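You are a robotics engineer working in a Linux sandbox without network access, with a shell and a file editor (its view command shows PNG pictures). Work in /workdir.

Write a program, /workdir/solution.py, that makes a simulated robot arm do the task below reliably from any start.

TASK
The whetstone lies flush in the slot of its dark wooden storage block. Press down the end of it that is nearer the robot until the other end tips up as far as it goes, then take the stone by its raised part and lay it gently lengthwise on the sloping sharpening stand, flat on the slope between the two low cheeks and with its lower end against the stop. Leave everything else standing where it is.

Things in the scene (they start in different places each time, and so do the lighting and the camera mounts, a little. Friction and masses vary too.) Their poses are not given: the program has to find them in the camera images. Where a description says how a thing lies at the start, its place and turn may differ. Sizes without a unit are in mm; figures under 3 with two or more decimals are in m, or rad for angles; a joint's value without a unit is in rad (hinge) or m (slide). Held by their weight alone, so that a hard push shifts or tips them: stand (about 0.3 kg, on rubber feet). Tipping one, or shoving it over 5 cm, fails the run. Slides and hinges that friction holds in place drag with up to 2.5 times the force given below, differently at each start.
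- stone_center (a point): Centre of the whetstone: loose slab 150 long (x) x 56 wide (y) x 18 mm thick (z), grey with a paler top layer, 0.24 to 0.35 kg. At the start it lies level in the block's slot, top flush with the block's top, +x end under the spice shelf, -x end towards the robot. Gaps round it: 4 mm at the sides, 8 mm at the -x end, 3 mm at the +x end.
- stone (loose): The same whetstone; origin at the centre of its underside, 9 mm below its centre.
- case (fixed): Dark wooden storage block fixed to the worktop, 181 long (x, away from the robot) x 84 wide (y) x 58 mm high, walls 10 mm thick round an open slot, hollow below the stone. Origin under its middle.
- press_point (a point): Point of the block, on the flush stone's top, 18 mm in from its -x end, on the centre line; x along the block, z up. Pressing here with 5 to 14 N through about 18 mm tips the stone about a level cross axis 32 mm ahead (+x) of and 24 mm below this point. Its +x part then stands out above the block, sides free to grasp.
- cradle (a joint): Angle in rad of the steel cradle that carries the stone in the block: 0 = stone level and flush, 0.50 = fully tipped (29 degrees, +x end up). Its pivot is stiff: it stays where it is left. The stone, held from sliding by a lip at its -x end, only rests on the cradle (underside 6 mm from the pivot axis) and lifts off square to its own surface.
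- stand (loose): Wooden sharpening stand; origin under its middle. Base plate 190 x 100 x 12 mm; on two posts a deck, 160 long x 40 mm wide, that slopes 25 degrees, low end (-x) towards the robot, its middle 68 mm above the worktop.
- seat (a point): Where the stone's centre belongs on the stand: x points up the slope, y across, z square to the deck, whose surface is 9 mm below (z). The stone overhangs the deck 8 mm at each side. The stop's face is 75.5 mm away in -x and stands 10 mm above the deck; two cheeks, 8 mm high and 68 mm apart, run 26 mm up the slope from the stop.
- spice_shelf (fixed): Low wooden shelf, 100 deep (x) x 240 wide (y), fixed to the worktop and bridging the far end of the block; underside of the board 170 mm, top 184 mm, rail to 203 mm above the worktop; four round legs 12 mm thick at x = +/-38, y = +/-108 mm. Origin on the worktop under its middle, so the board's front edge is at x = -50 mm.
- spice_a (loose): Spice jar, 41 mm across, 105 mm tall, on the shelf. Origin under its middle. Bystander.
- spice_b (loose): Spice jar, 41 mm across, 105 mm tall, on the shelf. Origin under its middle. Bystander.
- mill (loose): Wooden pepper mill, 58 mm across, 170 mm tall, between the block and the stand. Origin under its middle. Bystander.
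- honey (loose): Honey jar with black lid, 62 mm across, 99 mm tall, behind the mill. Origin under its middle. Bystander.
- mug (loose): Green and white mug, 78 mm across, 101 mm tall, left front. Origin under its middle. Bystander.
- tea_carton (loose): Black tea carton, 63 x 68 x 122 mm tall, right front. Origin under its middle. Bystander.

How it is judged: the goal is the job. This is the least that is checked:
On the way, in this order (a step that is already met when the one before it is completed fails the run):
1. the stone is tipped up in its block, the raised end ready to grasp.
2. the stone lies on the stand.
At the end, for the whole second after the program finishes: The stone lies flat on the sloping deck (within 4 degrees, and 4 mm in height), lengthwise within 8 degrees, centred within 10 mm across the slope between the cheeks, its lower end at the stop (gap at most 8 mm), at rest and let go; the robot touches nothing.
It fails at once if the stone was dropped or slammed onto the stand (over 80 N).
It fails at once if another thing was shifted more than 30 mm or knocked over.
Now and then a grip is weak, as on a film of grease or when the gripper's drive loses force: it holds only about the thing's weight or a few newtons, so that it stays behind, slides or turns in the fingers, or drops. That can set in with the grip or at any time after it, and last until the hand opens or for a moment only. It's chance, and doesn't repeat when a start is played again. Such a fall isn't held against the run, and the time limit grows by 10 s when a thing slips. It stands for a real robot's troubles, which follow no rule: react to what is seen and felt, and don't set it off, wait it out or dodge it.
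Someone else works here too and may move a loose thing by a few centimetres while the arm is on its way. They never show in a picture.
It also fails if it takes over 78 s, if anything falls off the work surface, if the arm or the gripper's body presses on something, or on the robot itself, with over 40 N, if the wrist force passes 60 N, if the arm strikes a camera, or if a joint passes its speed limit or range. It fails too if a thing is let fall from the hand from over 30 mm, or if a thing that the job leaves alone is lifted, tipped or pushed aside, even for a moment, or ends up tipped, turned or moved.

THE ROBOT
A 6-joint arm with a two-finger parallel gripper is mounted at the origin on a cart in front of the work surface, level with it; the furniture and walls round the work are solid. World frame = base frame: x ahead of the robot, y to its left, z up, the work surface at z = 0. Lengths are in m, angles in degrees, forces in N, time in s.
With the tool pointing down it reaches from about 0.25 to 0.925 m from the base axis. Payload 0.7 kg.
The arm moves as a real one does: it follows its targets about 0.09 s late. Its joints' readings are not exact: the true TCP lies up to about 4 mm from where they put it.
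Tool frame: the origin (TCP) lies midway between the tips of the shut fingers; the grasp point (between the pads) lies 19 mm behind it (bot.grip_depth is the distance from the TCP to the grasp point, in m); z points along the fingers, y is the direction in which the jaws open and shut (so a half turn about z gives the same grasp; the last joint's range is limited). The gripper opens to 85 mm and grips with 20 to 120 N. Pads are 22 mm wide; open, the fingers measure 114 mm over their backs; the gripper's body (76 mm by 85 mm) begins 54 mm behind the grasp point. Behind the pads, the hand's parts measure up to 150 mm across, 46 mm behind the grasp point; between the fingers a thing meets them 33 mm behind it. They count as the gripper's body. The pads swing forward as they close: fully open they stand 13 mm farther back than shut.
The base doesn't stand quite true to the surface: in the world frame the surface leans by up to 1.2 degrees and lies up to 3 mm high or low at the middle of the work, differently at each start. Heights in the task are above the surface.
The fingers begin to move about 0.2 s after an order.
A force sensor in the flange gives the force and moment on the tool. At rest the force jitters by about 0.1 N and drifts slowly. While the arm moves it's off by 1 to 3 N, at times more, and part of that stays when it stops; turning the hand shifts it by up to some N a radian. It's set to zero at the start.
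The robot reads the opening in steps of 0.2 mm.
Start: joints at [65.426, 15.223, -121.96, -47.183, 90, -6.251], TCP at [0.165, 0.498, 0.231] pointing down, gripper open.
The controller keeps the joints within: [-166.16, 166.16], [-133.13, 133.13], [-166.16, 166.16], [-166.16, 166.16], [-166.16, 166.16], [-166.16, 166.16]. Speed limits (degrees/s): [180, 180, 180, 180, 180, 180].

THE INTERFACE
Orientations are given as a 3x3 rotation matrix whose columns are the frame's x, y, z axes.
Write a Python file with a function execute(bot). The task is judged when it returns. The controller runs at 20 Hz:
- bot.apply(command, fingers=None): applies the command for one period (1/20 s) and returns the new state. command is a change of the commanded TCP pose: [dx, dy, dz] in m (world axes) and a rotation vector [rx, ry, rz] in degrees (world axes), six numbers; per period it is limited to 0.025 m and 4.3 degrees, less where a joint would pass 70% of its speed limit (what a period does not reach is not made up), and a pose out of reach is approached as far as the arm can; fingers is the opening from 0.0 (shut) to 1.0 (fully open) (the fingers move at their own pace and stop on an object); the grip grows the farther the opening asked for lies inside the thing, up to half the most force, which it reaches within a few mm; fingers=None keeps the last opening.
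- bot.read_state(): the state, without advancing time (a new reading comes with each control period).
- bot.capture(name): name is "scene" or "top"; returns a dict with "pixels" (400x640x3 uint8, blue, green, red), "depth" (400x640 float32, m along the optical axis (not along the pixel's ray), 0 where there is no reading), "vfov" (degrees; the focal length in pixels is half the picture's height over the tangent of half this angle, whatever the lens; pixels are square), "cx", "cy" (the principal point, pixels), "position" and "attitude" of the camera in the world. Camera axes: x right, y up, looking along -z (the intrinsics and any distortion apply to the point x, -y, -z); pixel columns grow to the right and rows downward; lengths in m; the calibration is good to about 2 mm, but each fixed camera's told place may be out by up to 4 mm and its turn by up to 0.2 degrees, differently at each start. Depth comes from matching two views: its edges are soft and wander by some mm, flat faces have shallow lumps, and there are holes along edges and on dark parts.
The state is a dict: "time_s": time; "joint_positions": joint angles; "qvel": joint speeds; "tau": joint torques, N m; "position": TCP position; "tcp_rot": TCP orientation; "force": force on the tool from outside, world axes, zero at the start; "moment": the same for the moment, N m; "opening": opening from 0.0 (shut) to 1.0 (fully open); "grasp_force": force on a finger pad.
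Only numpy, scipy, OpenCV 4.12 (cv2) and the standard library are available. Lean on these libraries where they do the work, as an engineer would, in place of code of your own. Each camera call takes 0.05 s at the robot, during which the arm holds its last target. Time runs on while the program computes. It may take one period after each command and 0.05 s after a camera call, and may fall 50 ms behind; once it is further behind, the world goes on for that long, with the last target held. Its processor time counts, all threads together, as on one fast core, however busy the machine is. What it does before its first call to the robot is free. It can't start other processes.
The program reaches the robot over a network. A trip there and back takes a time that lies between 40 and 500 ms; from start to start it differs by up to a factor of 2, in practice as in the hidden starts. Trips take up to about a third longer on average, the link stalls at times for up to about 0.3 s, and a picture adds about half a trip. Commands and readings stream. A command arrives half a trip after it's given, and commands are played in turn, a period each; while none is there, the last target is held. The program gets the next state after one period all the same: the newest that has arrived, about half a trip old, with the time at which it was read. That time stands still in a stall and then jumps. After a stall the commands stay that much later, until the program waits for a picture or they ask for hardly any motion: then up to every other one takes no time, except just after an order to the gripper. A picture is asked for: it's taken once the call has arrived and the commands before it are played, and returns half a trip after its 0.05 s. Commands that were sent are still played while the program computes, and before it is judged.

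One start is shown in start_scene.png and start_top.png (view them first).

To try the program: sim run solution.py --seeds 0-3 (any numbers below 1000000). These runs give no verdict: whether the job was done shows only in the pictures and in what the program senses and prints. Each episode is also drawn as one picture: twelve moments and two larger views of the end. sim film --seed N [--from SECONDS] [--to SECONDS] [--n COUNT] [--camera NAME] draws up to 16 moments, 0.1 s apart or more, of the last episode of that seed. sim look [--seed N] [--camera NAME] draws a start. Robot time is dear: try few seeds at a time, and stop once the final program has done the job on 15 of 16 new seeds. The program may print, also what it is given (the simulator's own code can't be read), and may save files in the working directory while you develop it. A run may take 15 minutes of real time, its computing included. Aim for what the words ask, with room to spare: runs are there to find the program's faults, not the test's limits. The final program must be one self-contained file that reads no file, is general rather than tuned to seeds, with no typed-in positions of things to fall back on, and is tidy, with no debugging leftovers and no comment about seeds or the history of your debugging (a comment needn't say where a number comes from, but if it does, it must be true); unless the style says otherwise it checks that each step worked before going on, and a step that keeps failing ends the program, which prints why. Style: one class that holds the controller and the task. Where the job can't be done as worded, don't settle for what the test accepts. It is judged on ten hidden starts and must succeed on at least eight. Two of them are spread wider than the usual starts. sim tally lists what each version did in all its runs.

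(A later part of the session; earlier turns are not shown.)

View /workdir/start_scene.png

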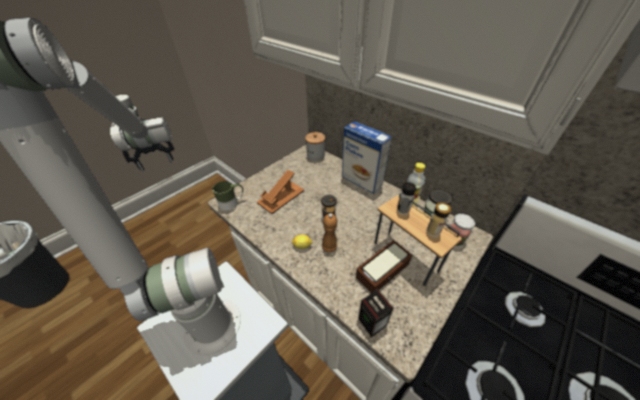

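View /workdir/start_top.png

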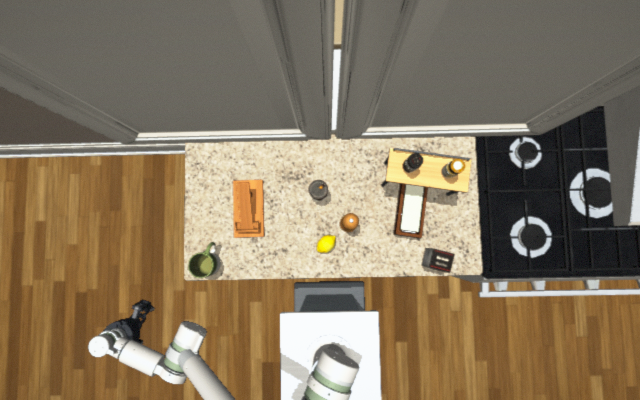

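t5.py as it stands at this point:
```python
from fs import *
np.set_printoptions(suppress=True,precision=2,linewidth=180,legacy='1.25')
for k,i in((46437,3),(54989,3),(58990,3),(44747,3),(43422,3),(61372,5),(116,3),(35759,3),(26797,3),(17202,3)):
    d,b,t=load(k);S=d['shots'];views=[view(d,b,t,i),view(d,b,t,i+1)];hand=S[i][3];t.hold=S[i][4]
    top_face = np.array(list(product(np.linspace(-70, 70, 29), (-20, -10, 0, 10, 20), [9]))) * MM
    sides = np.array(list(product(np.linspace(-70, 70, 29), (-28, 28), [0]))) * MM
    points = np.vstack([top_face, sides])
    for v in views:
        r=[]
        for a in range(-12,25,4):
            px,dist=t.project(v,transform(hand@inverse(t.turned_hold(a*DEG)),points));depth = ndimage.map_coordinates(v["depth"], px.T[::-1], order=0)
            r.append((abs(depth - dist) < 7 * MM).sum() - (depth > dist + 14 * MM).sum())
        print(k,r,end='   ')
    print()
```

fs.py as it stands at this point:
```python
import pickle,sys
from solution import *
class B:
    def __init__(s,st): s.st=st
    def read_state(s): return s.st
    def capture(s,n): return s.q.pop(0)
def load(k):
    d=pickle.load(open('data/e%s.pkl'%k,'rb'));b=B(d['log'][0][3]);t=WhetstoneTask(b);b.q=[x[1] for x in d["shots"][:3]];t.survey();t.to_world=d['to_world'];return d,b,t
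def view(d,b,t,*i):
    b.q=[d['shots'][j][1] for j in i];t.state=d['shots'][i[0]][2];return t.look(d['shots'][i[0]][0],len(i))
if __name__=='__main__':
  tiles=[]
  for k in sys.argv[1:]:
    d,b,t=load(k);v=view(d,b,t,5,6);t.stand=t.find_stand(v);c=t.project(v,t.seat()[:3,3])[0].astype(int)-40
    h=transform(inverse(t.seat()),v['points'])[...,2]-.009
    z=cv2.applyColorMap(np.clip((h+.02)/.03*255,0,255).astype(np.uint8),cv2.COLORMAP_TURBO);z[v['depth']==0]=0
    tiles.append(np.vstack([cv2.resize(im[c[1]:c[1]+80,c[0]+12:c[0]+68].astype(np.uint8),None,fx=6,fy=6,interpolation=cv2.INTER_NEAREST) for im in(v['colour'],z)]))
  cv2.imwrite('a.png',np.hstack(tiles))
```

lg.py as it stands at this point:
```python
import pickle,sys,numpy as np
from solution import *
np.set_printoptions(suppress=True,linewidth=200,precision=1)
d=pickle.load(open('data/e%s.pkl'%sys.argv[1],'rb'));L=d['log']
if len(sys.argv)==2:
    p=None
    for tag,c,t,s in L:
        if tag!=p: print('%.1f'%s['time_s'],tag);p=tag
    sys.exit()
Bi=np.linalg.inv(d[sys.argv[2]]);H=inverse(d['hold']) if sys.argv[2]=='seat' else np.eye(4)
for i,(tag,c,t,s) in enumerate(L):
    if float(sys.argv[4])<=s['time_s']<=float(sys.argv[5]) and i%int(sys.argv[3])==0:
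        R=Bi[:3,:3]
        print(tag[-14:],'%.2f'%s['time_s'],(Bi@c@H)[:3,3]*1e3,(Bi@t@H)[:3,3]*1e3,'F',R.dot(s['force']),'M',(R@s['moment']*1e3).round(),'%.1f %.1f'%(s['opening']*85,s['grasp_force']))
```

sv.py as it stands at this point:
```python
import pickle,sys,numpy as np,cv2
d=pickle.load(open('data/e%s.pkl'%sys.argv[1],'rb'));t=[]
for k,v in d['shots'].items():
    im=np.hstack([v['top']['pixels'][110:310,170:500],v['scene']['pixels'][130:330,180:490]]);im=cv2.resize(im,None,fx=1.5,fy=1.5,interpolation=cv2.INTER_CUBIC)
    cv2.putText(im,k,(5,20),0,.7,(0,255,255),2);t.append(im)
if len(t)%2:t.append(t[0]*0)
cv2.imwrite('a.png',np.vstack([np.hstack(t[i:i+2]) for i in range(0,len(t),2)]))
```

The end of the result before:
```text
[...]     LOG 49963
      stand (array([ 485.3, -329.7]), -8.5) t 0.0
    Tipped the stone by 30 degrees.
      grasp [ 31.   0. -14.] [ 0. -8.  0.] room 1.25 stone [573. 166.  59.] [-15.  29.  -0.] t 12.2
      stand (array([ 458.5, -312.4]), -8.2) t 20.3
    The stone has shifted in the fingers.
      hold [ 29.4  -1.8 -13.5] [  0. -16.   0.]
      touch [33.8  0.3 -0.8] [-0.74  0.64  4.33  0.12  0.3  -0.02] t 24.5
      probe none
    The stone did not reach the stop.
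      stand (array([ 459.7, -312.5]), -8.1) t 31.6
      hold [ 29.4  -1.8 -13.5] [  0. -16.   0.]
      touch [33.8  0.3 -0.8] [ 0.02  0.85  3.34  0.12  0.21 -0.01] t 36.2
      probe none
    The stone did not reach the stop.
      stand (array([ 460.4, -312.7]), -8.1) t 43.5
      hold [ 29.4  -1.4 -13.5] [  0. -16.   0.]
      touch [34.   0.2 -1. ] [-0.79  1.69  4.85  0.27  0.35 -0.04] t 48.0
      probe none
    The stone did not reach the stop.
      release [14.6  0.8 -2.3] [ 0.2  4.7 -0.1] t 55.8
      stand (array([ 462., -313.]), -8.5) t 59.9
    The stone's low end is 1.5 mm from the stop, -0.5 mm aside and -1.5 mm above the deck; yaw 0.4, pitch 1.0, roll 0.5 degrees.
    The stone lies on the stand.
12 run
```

```bash
cd /workdir; sed -i 's/^for k,i in(.*/for k,i in((52636,3),(49963,3),(49963,6),(18109,3),(60694,3),(13412,3),(64992,3)):/' t5.py; python3 t5.py
cat > t8.py <<'E'
from fs import *
for k in (52636,49963):
    L=pickle.load(open('data/e%s.pkl'%k,'rb'))['log']
    print(k,[(round(l[3]['time_s'],2),round(l[3]['grasp_force']),round(l[3]['opening']*85,1)) for l in L if ('lay_on' in l[0] or l[0]=='pick_up/move') and 0<l[3]['grasp_force']<60][:20])
tiles=[]
for k,i in((51289,-1),(51289,5),(26050,4),(52636,3),(49963,3),(49963,4)):
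    d,b,t=load(k);v=view(d,b,t,i);c=np.maximum(t.project(v,d['S'][:3,3]+[-.02,0,.08])[0].astype(int)-55,0)
    z=cv2.applyColorMap(np.clip(v['points'][...,2]/.3*255,0,255).astype(np.uint8),cv2.COLORMAP_TURBO);z[v['depth']==0]=0
    ims=[cv2.resize(im[c[1]:c[1]+110,c[0]:c[0]+110].astype(np.uint8),None,fx=3,fy=3,interpolation=cv2.INTER_CUBIC) for im in(v['colour'],z,np.dstack([t.orange(v)*255]*3))]
    S=d['shots'][i];q=t.project(v,transform(S[3]@inverse(d['shots'][3][4]),outline(*STONE_HALF)[0]))[0]
    for p in q: cv2.circle(ims[0],tuple(((p-c+.5)*3).astype(int)),1,(0,0,255),-1)
    tiles.append(np.vstack(ims))
    if d['shots'][i][0]=='top':
        o=t.match_rectangle;o2=t.fit_edges
        t.match_rectangle=lambda *a:(print(o(*a)[0],o(*a)[1][:2,3]),o(*a))[1];t.fit_edges=lambda *a:(print('share',o2(*a)[1]),o2(*a))[1];t.find_stand(v)
cv2.imwrite('a.png',np.hstack(tiles))
E
python3 t8.py
```

View /workdir/a.png

```text
52636 [-34, -24, -19, 3, 29, 63, 80, 63, 41, 27]   52636 [3, 6, -2, -6, -6, -10, -12, -17, -11, -19]   
49963 [-87, -75, -49, -20, 30, 54, 43, 19, 1, -5]   49963 [6, 23, 41, 38, 34, 15, 7, -4, -7, -9]   
49963 [34, 66, 81, 70, 46, 28, 8, -3, -14, -12]   49963 [15, 14, 15, 5, 4, -2, -10, -9, -9, -12]   
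18109 [-48, -30, -3, 38, 96, 109, 102, 62, 52, 41]   18109 [2, 10, 14, 23, 33, 35, 23, 12, -10, -9]   
60694 [-41, 7, 84, 123, 123, 72, 52, 36, 24, 19]   60694 [1, 7, 14, 11, 6, -1, -3, -13, -12, -12]   
13412 [6, 29, 57, 75, 75, 51, 31, 23, 10, 2]   13412 [5, 14, 15, 24, 21, 10, 0, -8, -21, -19]   
64992 [0, 43, 101, 106, 82, 37, 24, 20, 9, 4]   64992 [18, 22, 31, 25, 24, 19, 6, -4, -11, -19]   
52636 []
49963 []
0.4867011 [0.46 0.24]
share 0.0
0.48740518 [0.456 0.24 ]
share 0.0
0.49111393 [0.46  0.272]
share 0.0
0.70694214 [ 0.46  -0.308]
share 0.6323529411764706
```

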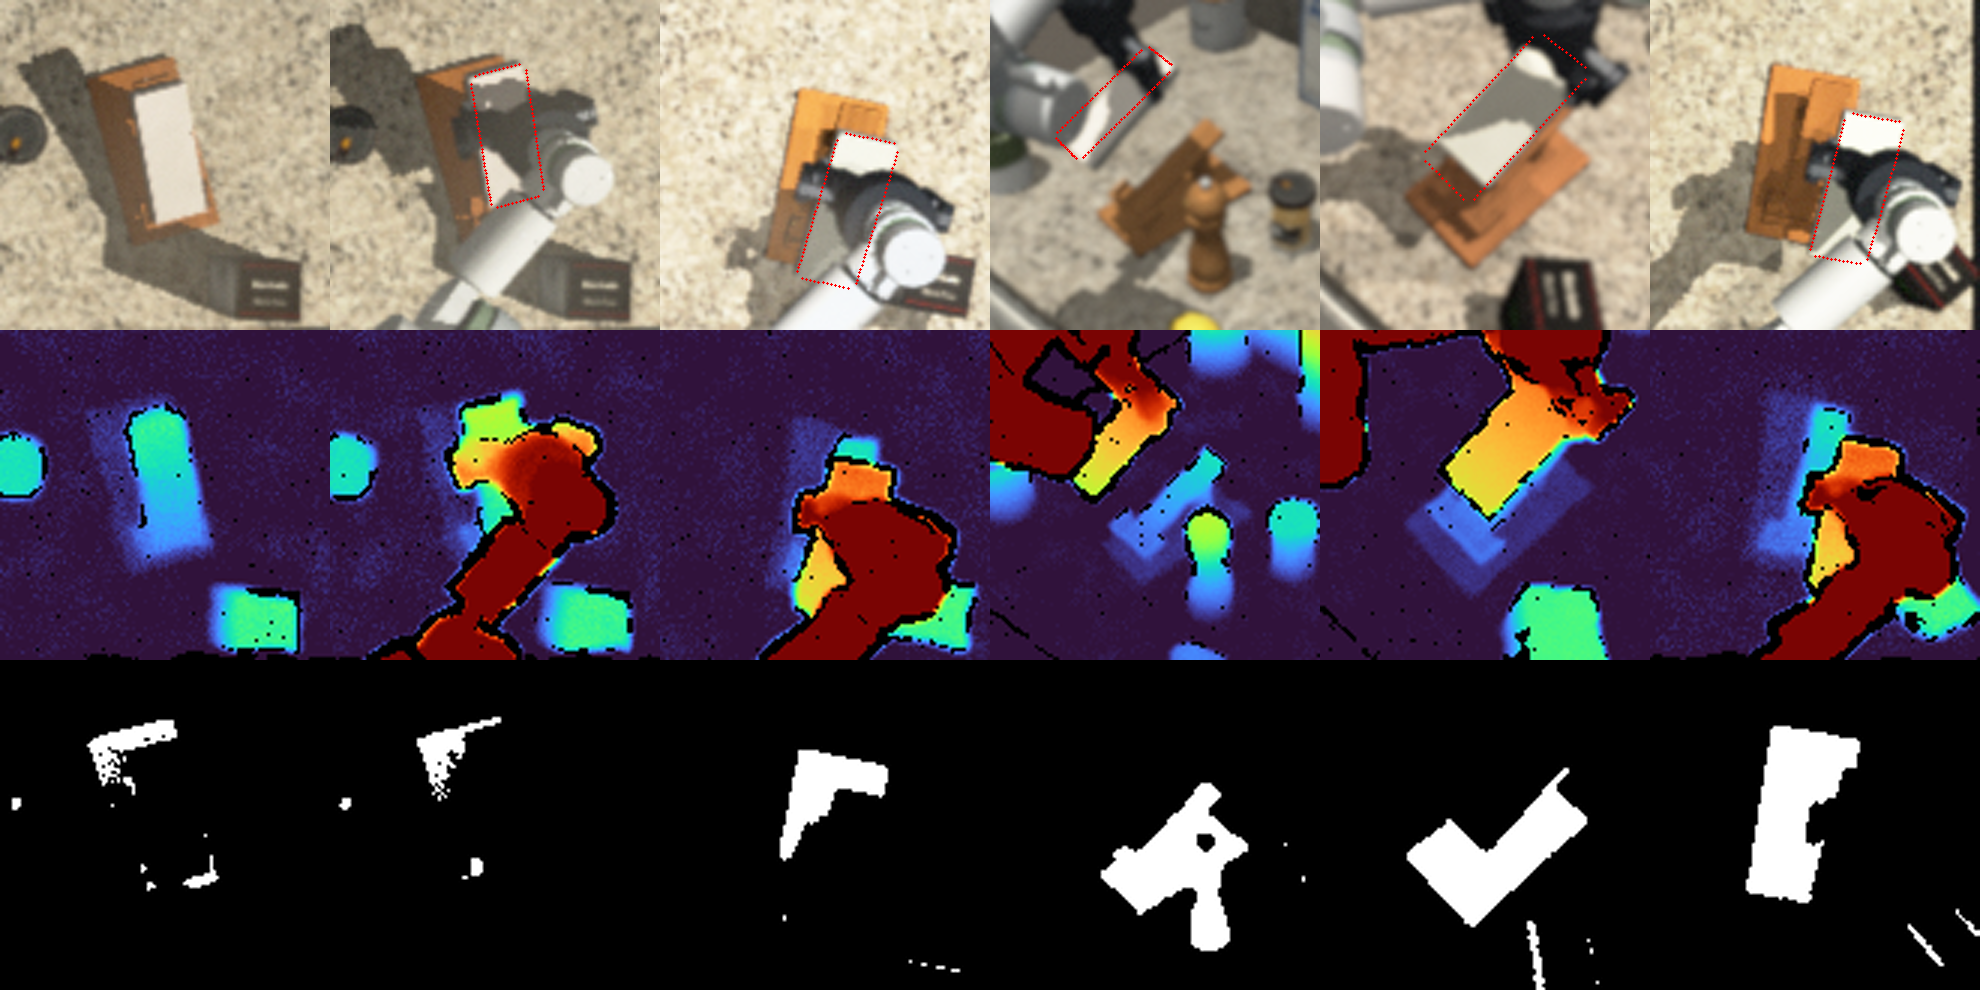

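```bash
cd /workdir; python3 lg.py 52636 B 2 14.3 20.2 | cut -c1-140; python3 lg.py 52636 seat 2 28.3 29.8
```

```bash
cd /workdir; cat > t5.py <<'E'
from fs import *
import glob
np.set_printoptions(suppress=True,precision=2,linewidth=220,legacy='1.25')
for k,i in((52636,3),(49963,3),(49963,6),(49963,9),(18109,3),(18109,6),(61372,5),(60694,3),(13412,3),(64992,3),(5169,3),(51289,3),(18796,3),(43084,3),(40213,3),(26050,3),(22332,3),(25420,3),(65131,3),(27050,3),(14960,3)):
    d,b,t=load(k);S=d['shots'];views=[view(d,b,t,i),view(d,b,t,i+1)];hand=S[i][3];t.hold=S[3 if k!=61372 else 5][4]
    points = np.array(list(product(np.linspace(-70, 70, 29), (-20, -10, 0, 10, 20), [9]))) * MM
    R=0
    for v in views:
        r=[]
        for a in range(-9,22,3):
            px,dist=t.project(v,transform(hand@inverse(t.turned_hold(a*DEG)),points));depth = ndimage.map_coordinates(v["depth"], px.T[::-1], order=0)
            e=(depth-dist)[:,None]-np.arange(-12,13,2)*MM
            r.append(int((np.maximum(0,1-(e/.005)**2).sum(0)-.3*(e>.02).sum(0)).max()))
        print(k,np.array(r),end='   ');R=R+np.array(r)
    print(np.argmax(R)*3-9,R.max()-R[3],round(R[3]/R.max(),2))
E
python3 t5.py
```

```text
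pick_up/move 14.34 [20.3  0.  78.2] [15.3 -2.1 89.6] F [ 1.  -0.1 -0.6] M [-14. 224.   7.] 76.1 0.0
pick_up/move 14.44 [22.3  0.  72.9] [17.2 -1.7 84.2] F [-0.6  0.2  0.6] M [ 12. 215.  -2.] 76.1 0.0
pick_up/move 14.53 [24.3  0.  67.5] [19.4 -1.  79.4] F [ 0.3 -0.1  0. ] M [ -2. 219.   4.] 76.1 0.0
pick_up/move 14.63 [25.7  0.  63.8] [21.8 -0.4 74. ] F [0.9 0.  0.9] M [-18. 224.  32.] 76.1 0.0
pick_up/move 14.73 [26.3  0.  62.2] [24.  -0.  68.7] F [ 1.3 -0.5  0.3] M [ -4. 205.  28.] 76.1 0.0
pick_up/settle 14.82 [26.3  0.  62.2] [25.4  0.3 64.7] F [ 0.7 -0.8 -0.1] M [ -5. 217.  31.] 76.1 0.0
pick_up/settle 14.93 [26.3  0.  62.2] [26.2  0.4 62.4] F [ 0.4 -0.8 -0.6] M [  6. 214.  27.] 76.1 0.0
up/set_fingers 15.03 [26.3  0.  62.2] [26.4  0.4 62.3] F [ 0.5 -0.8 -0.4] M [ -7. 218.  28.] 76.1 0.0
up/set_fingers 15.13 [26.3  0.  62.2] [26.4  0.4 62.3] F [ 0.3 -0.6 -0.2] M [ -7. 219.  27.] 76.1 0.0
up/set_fingers 15.24 [26.3  0.  62.2] [26.4  0.4 62.3] F [ 0.3 -0.6 -0.6] M [ -9. 205.  36.] 76.1 0.0
up/set_fingers 15.32 [26.3  0.  62.2] [26.4  0.4 62.3] F [ 0.7 -0.9 -0.4] M [-18. 208.  26.] 75.4 0.0
up/set_fingers 15.44 [26.3  0.  62.2] [26.4  0.4 62.3] F [ 0.4 -0.4 -0.4] M [ -6. 213.  25.] 59.7 0.0
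up/set_fingers 15.53 [26.3  0.  62.2] [26.6  0.  62.7] F [-3.5  0.9  5. ] M [280. 743.  16.] 54.5 66.5
up/set_fingers 15.62 [26.3  0.  62.2] [26.6  0.  62.7] F [-3.7  1.3  4.9] M [249. 776.  29.] 54.5 66.5
up/set_fingers 15.73 [26.3  0.  62.2] [26.6  0.  62.7] F [ 0.4 -0.3  1.6] M [  9.  51. 135.] 54.5 65.8
up/set_fingers 15.83 [26.3  0.  62.2] [26.6  0.  62.7] F [ 0.3 -0.1  1.4] M [-13.  65. 139.] 54.5 65.8
pick_up/move 15.94 [26.3  0.  62.9] [26.6  0.  62.7] F [ 0.6 -0.3  1.3] M [-23.  77. 144.] 54.5 65.8
pick_up/move 16.02 [26.4  0.  66.2] [26.6  0.  62.7] F [ 0.3 -0.   1.4] M [-20.  63. 127.] 54.5 65.8
pick_up/move 16.14 [26.6  0.  72.2] [26.6  0.  62.7] F [ 1.6 -1.1  1.7] M [-196. -171.  117.] 54.5 65.8
pick_up/move 16.24 [26.8  0.  78.9] [26.1  0.4 63.8] F [ 0.2 -0.6 -3. ] M [ 17. 379.  22.] 54.5 65.2
pick_up/move 16.33 [27.   0.  85.6] [26.5  0.  69.2] F [ 0.7  0.7 -2.7] M [ 36. 335.  12.] 54.5 64.4
pick_up/move 16.44 [27.2 -0.  92.3] [27.5 -0.6 78.4] F [ 0.7  0.6 -2. ] M [ 21. 321.  -8.] 54.5 63.5
pick_up/move 16.53 [27.4 -0.  99.1] [28.2 -0.6 85.6] F [-0.7 -0.4 -3.2] M [ 22. 297.  -3.] 54.5 63.6
pick_up/move 16.64 [ 27.6  -0.  105.8] [28.2 -0.3 93. ] F [ 0.5  0.4 -2.2] M [ 26. 290.  22.] 54.5 63.6
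pick_up/move 16.74 [ 27.9  -0.  112.5] [28.  -0.  99.5] F [-0.1 -0.8 -4.6] M [ 19. 292.  14.] 54.5 63.6
pick_up/move 16.83 [ 28.   -0.  117.1] [ 28.    0.1 105.5] F [-0.1  0.2 -3.9] M [ 15. 279.   8.] 54.5 63.6
pick_up/move 16.93 [ 28.1  -0.  119.2] [ 27.9   0.4 111.9] F [-0.2 -0.2 -3.1] M [ 13. 283.  18.] 54.5 63.6
_to_stand/move 17.21 [ 21.2  -0.  121.9] [ 27.6   0.7 119.6] F [ 0.  -0.1 -3.3] M [ 16. 306.  26.] 54.5 63.6
_to_stand/move 17.30 [ 10.   -0.  131.6] [ 27.6   0.8 119.6] F [ 0.3 -0.7 -4.7] M [ 21. 325.   5.] 54.5 63.6
_to_stand/move 17.42 [  1.1  -0.  150.2] [ 21.9   3.3 122. ] F [ 2.2  0.1 -3.4] M [ 57. 247.  48.] 54.5 63.6
_to_stand/move 17.52 [  0.1  -0.  174.1] [ 11.8   3.2 131.6] F [ 1.5 -1.1 -4.3] M [  4. 261.   9.] 54.5 63.6
_to_stand/move 17.61 [  0.1  -0.  198.8] [  3.6   2.8 146. ] F [-0.2 -2.  -5.4] M [ 13. 374.  29.] 54.5 63.7
_to_stand/move 17.72 [  0.1  -0.  223.4] [ -0.7   3.7 170. ] F [ 0.3 -0.1 -4.8] M [ 33. 333.  35.] 54.5 63.7
_to_stand/move 17.81 [  0.1  -0.  248. ] [ -1.5   4.1 192.4] F [ 1.4  0.9 -4.7] M [ 21. 257.  18.] 54.5 63.7
_to_stand/move 17.92 [ -2.9   3.4 268.2] [ -1.4   3.8 219.4] F [ 0.   0.8 -4.9] M [ 50. 257. -16.] 54.5 63.7
_to_stand/move 18.00 [-12.4  14.1 278.5] [ -1.5   3.6 239.8] F [ 0.2 -1.2 -5.7] M [ 16. 247.  13.] 54.5 63.7
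_to_stand/move 18.10 [-27.7  31.5 280. ] [ -3.4   4.8 262.4] F [ 1.9 -1.1 -1.8] M [-51. 177.   3.] 54.5 63.7
_to_stand/move 18.21 [-44.  50. 280.] [-10.5  10.8 279.6] F [ 0.7 -1.1 -2.2] M [-103.  126.  -30.] 54.5 63.7
_to_stand/move 18.31 [-60.3  68.5 280. ] [-25.4  26.8 281.8] F [-0.5 -2.5 -3.4] M [ -9. 288.  21.] 54.5 63.7
_to_stand/move 18.41 [-76.6  87.  280. ] [-42.   45.7 280.7] F [ 1.5  0.5 -4.4] M [ 15. 272.  47.] 54.5 63.7
_to_stand/move 18.50 [-87.1 107.2 280. ] [-56.9  62.7 280.6] F [-0.4 -0.  -3.8] M [  6. 283.  39.] 54.5 63.7
_to_stand/move 18.61 [-89.8 129.8 280. ] [-74.3  82.9 280.6] F [ 0.3 -0.7 -3.9] M [  8. 325.  23.] 54.5 63.7
_to_stand/move 18.72 [-86.5 154.2 280. ] [-86.9 104.3 280.9] F [-0.9 -0.4 -4.8] M [ -1. 362.  27.] 54.5 63.7
_to_stand/move 18.82 [-83.2 178.6 280. ] [-90.4 126.4 281.1] F [ 0.9 -1.2 -3.9] M [  0. 353.  27.] 54.5 63.7
_to_stand/move 18.90 [-79.8 203.  280. ] [-88.4 146.4 281.2] F [ 1.5 -0.2 -3.7] M [ 21. 286.  25.] 54.5 63.7
_to_stand/move 19.01 [-76.5 227.4 280. ] [-84.6 173.1 280.9] F [ 1.  -0.6 -3.8] M [ 31. 258.  39.] 54.5 63.7
_to_stand/move 19.09 [-73.2 251.8 280. ] [-81.7 193.5 280.8] F [ 0.3 -0.9 -3.4] M [ 50. 268.   5.] 54.5 63.7
_to_stand/move 19.21 [-69.9 276.3 280. ] [-78.  222.1 280.8] F [ 2.5 -0.7 -3.3] M [ 42. 229.  19.] 54.5 63.7
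_to_stand/move 19.32 [-67.1 300.7 280. ] [-76.2 248.9 280.4] F [-0.1 -0.5 -4.4] M [ 53. 309.  41.] 54.5 63.7
_to_stand/move 19.41 [-64.9 325.3 280. ] [-73.6 271.1 281.6] F [ 0.9 -1.3 -2.7] M [ 47. 244.  11.] 54.5 63.7
_to_stand/move 19.51 [-63.  349.8 280. ] [-70.6 295.4 282.3] F [ 0.8  0.4 -2.1] M [ 47. 238.  17.] 54.5 63.7
_to_stand/move 19.62 [-61.4 369.5 275.1] [-68.1 321.7 282.3] F [ 1.8 -0.5 -2.3] M [ 53. 238.  24.] 54.5 63.7
_to_stand/move 19.72 [-60.6 379.4 260.4] [-66.  346.  282.3] F [ 0.5 -1.2 -3.4] M [ 82. 249.  39.] 54.5 63.7
_to_stand/move 19.81 [-60.5 380.6 237. ] [-64.5 365.  279.2] F [ 1.5 -0.2 -1.6] M [160. 208.  56.] 54.5 63.7
_to_stand/move 19.91 [-60.5 380.6 214.8] [-60.9 377.4 269.3] F [ 1.4  1.  -1.8] M [179. 143.  59.] 54.5 63.7
_to_stand/move 20.00 [-60.5 380.6 202.5] [-59.6 380.5 250.6] F [ 1.3  1.1 -0.9] M [ 96. 240.   9.] 54.5 63.7
o_stand/settle 20.12 [-60.5 380.6 200. ] [-60.5 380.4 222. ] F [-1.3  0.2 -2. ] M [ 85. 280.  -3.] 54.5 63.7
op/probe/probe 28.39 [-2.3 -0.1  4.2] [-0.2  0.2  4.6] F [-1.2  0.2 -2.1] M [  8. 101.  -4.] 54.5 63.8
op/probe/probe 28.50 [ 0.3 -0.1  4.2] [-0.3  0.2  4.7] F [ 1.1  0.2 -2.3] M [ -41. -237.   83.] 54.5 64.0
stand/set_down 28.60 [ 0.3 -0.1  3.6] [-0.5  0.2  4.8] F [ 2.8  0.8 -1.7] M [ -14. -356.   61.] 54.5 64.0
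stand/set_down 28.70 [ 0.5 -0.1  3.4] [-1.   0.3  4.8] F [ 2.3  0.5 -1.5] M [  18. -280.   44.] 54.5 64.1
stand/set_down 28.80 [ 0.5 -0.1  2.9] [-2.1 -0.   4.4] F [ 1.8  0.7 -1.7] M [  68. -350.   22.] 54.5 64.1
stand/set_down 28.90 [ 0.6 -0.1  2.5] [-2.5  0.2  3.3] F [ 2.6 -0.9 -1.7] M [ -92. -415.  180.] 54.5 64.1
stand/set_down 28.99 [ 0.6 -0.1  2.8] [-2.6  0.8  2.6] F [-0.6 -3.9  9.8] M [-644.  287.  168.] 54.5 65.3
stand/set_down 29.10 [ 0.6 -0.1  2.8] [-2.4  1.2  2.7] F [-0.4 -4.7 12.1] M [-855.  238.  115.] 54.5 65.6
aw/set_fingers 29.18 [ 0.6 -0.1  2.8] [-1.8  1.6  2.7] F [-0.3 -5.5 14.1] M [-907.  253.  158.] 54.5 65.8
aw/set_fingers 29.23 [ 0.6 -0.1  2.8] [-1.7  1.6  2.7] F [-1.6 -6.2 12.8] M [-864.  283.  175.] 54.5 65.7
aw/set_fingers 29.40 [ 0.6 -0.1  2.8] [-1.4  1.7  2.8] F [-2.  -4.1  8.7] M [-683.  251.  116.] 54.5 65.2
aw/set_fingers 29.50 [ 0.6 -0.1  2.8] [-1.5  1.9  2.8] F [-0.7 -0.3 -0.4] M [27. 61. -7.] 61.5 0.0
aw/set_fingers 29.58 [ 0.6 -0.1  2.8] [-1.5  1.9  2.8] F [ 0.  -0.7 -0.5] M [16. 62. 16.] 73.1 0.0
aw/set_fingers 29.70 [ 0.6 -0.1  2.8] [-1.3  1.3  2.6] F [ 0.2 -0.3 -0.1] M [12. 88.  8.] 76.1 0.0
withdraw/move 29.75 [ 0.9 -0.1  3.9] [-1.   1.   2.6] F [-0.  -0.2 -0.6] M [11. 53.  3.] 76.1 0.0
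withdraw/move 29.75 [ 2.5 -0.1  9.2] [-1.   1.   2.6] F [-0.  -0.2 -0.6] M [11. 53.  3.] 76.1 0.0
```

```text
52636 [ 9 15 25 28 34 50 56 44 37 31 25]   52636 [13  9  9  9 11 14 13 12  8  6  4]   9 32 0.54
49963 [40 56 72 82 80 60 45 34 26 20 17]   49963 [16 19 26 30 23 22 17 10  8  7  8]   0 0 1.0
49963 [34 55 82 99 92 67 45 33 24 19 16]   49963 [ 6 10 14 14 13  8  9  7  7  5  5]   0 0 1.0
49963 [36 50 75 92 83 62 46 33 27 22 17]   49963 [10 11 11 11  8  8  9  8  6  6  4]   0 0 1.0
18109 [ 22  31  38  52  75  98 101  80  56  44  33]   18109 [21 19 23 26 28 30 18 17 14 12 11]   6 50 0.61
18109 [ 22  31  41  57  79 104 107  81  52  40  30]   18109 [11 11 14 13 14 13 11 11 10  9  8]   9 48 0.59
61372 [11 17 29 57 67 69 49 37 32 27 26]   61372 [12 15 16 16 17 16 12 11 10  6  3]   6 12 0.86
60694 [ 46  65  91 105  91  65  48  32  25  22  18]   60694 [ 9 11 16 16 12  9 11  7  8  3  2]   0 0 1.0
13412 [26 36 46 60 58 47 38 31 27 23 21]   13412 [18 20 21 27 25 19 19 15 13 11  8]   0 0 1.0
64992 [36 50 76 97 93 69 51 39 29 25 21]   64992 [21 22 22 23 22 19 19 15 16 15  9]   0 0 1.0
5169 [35 48 70 80 73 52 38 32 30 22 19]   5169 [21 22 21 18 18 18 18 14 12 11  9]   0 0 1.0
51289 [ 45  64  87 101  90  67  51  39  32  28  23]   51289 [17 21 23 23 16 15 13 13 13 11 10]   0 0 1.0
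18796 [10 12 20 28 28 29 24 21 18 16 13]   18796 [25 25 30 34 35 22 20 17 19 15 13]   3 1 0.98
43084 [32 46 68 84 86 62 42 33 25 24 21]   43084 [18 20 21 24 21 19 20 19 17 15 13]   0 0 1.0
40213 [ 8 13 19 32 26 26 21 20 14 17 16]   40213 [19 22 26 29 21 19 19 13 12 10  8]   0 0 1.0
26050 [37 56 77 93 88 64 47 39 31 27 23]   26050 [16 16 25 27 17 13 14 12  9  7  5]   0 0 1.0
22332 [19 32 50 58 59 45 39 33 26 20 18]   22332 [15 15 17 21 22 15 13 12 13 12  7]   3 2 0.98
25420 [14 19 30 34 32 30 24 21 17 13 10]   25420 [19 20 28 26 21 19 16 14 10 10 10]   0 0 1.0
65131 [29 45 63 71 70 48 35 29 24 22 18]   65131 [17 18 17 16 16 14 13 12 10  8  6]   0 0 1.0
27050 [30 45 62 73 72 54 41 36 29 24 23]   27050 [14 14 14 19 14 14 13 14 10  9  7]   0 0 1.0
14960 [39 59 80 92 91 65 46 33 29 24 21]   14960 [16 16 18 15 13 11 10  8  8  7  8]   0 0 1.0
```

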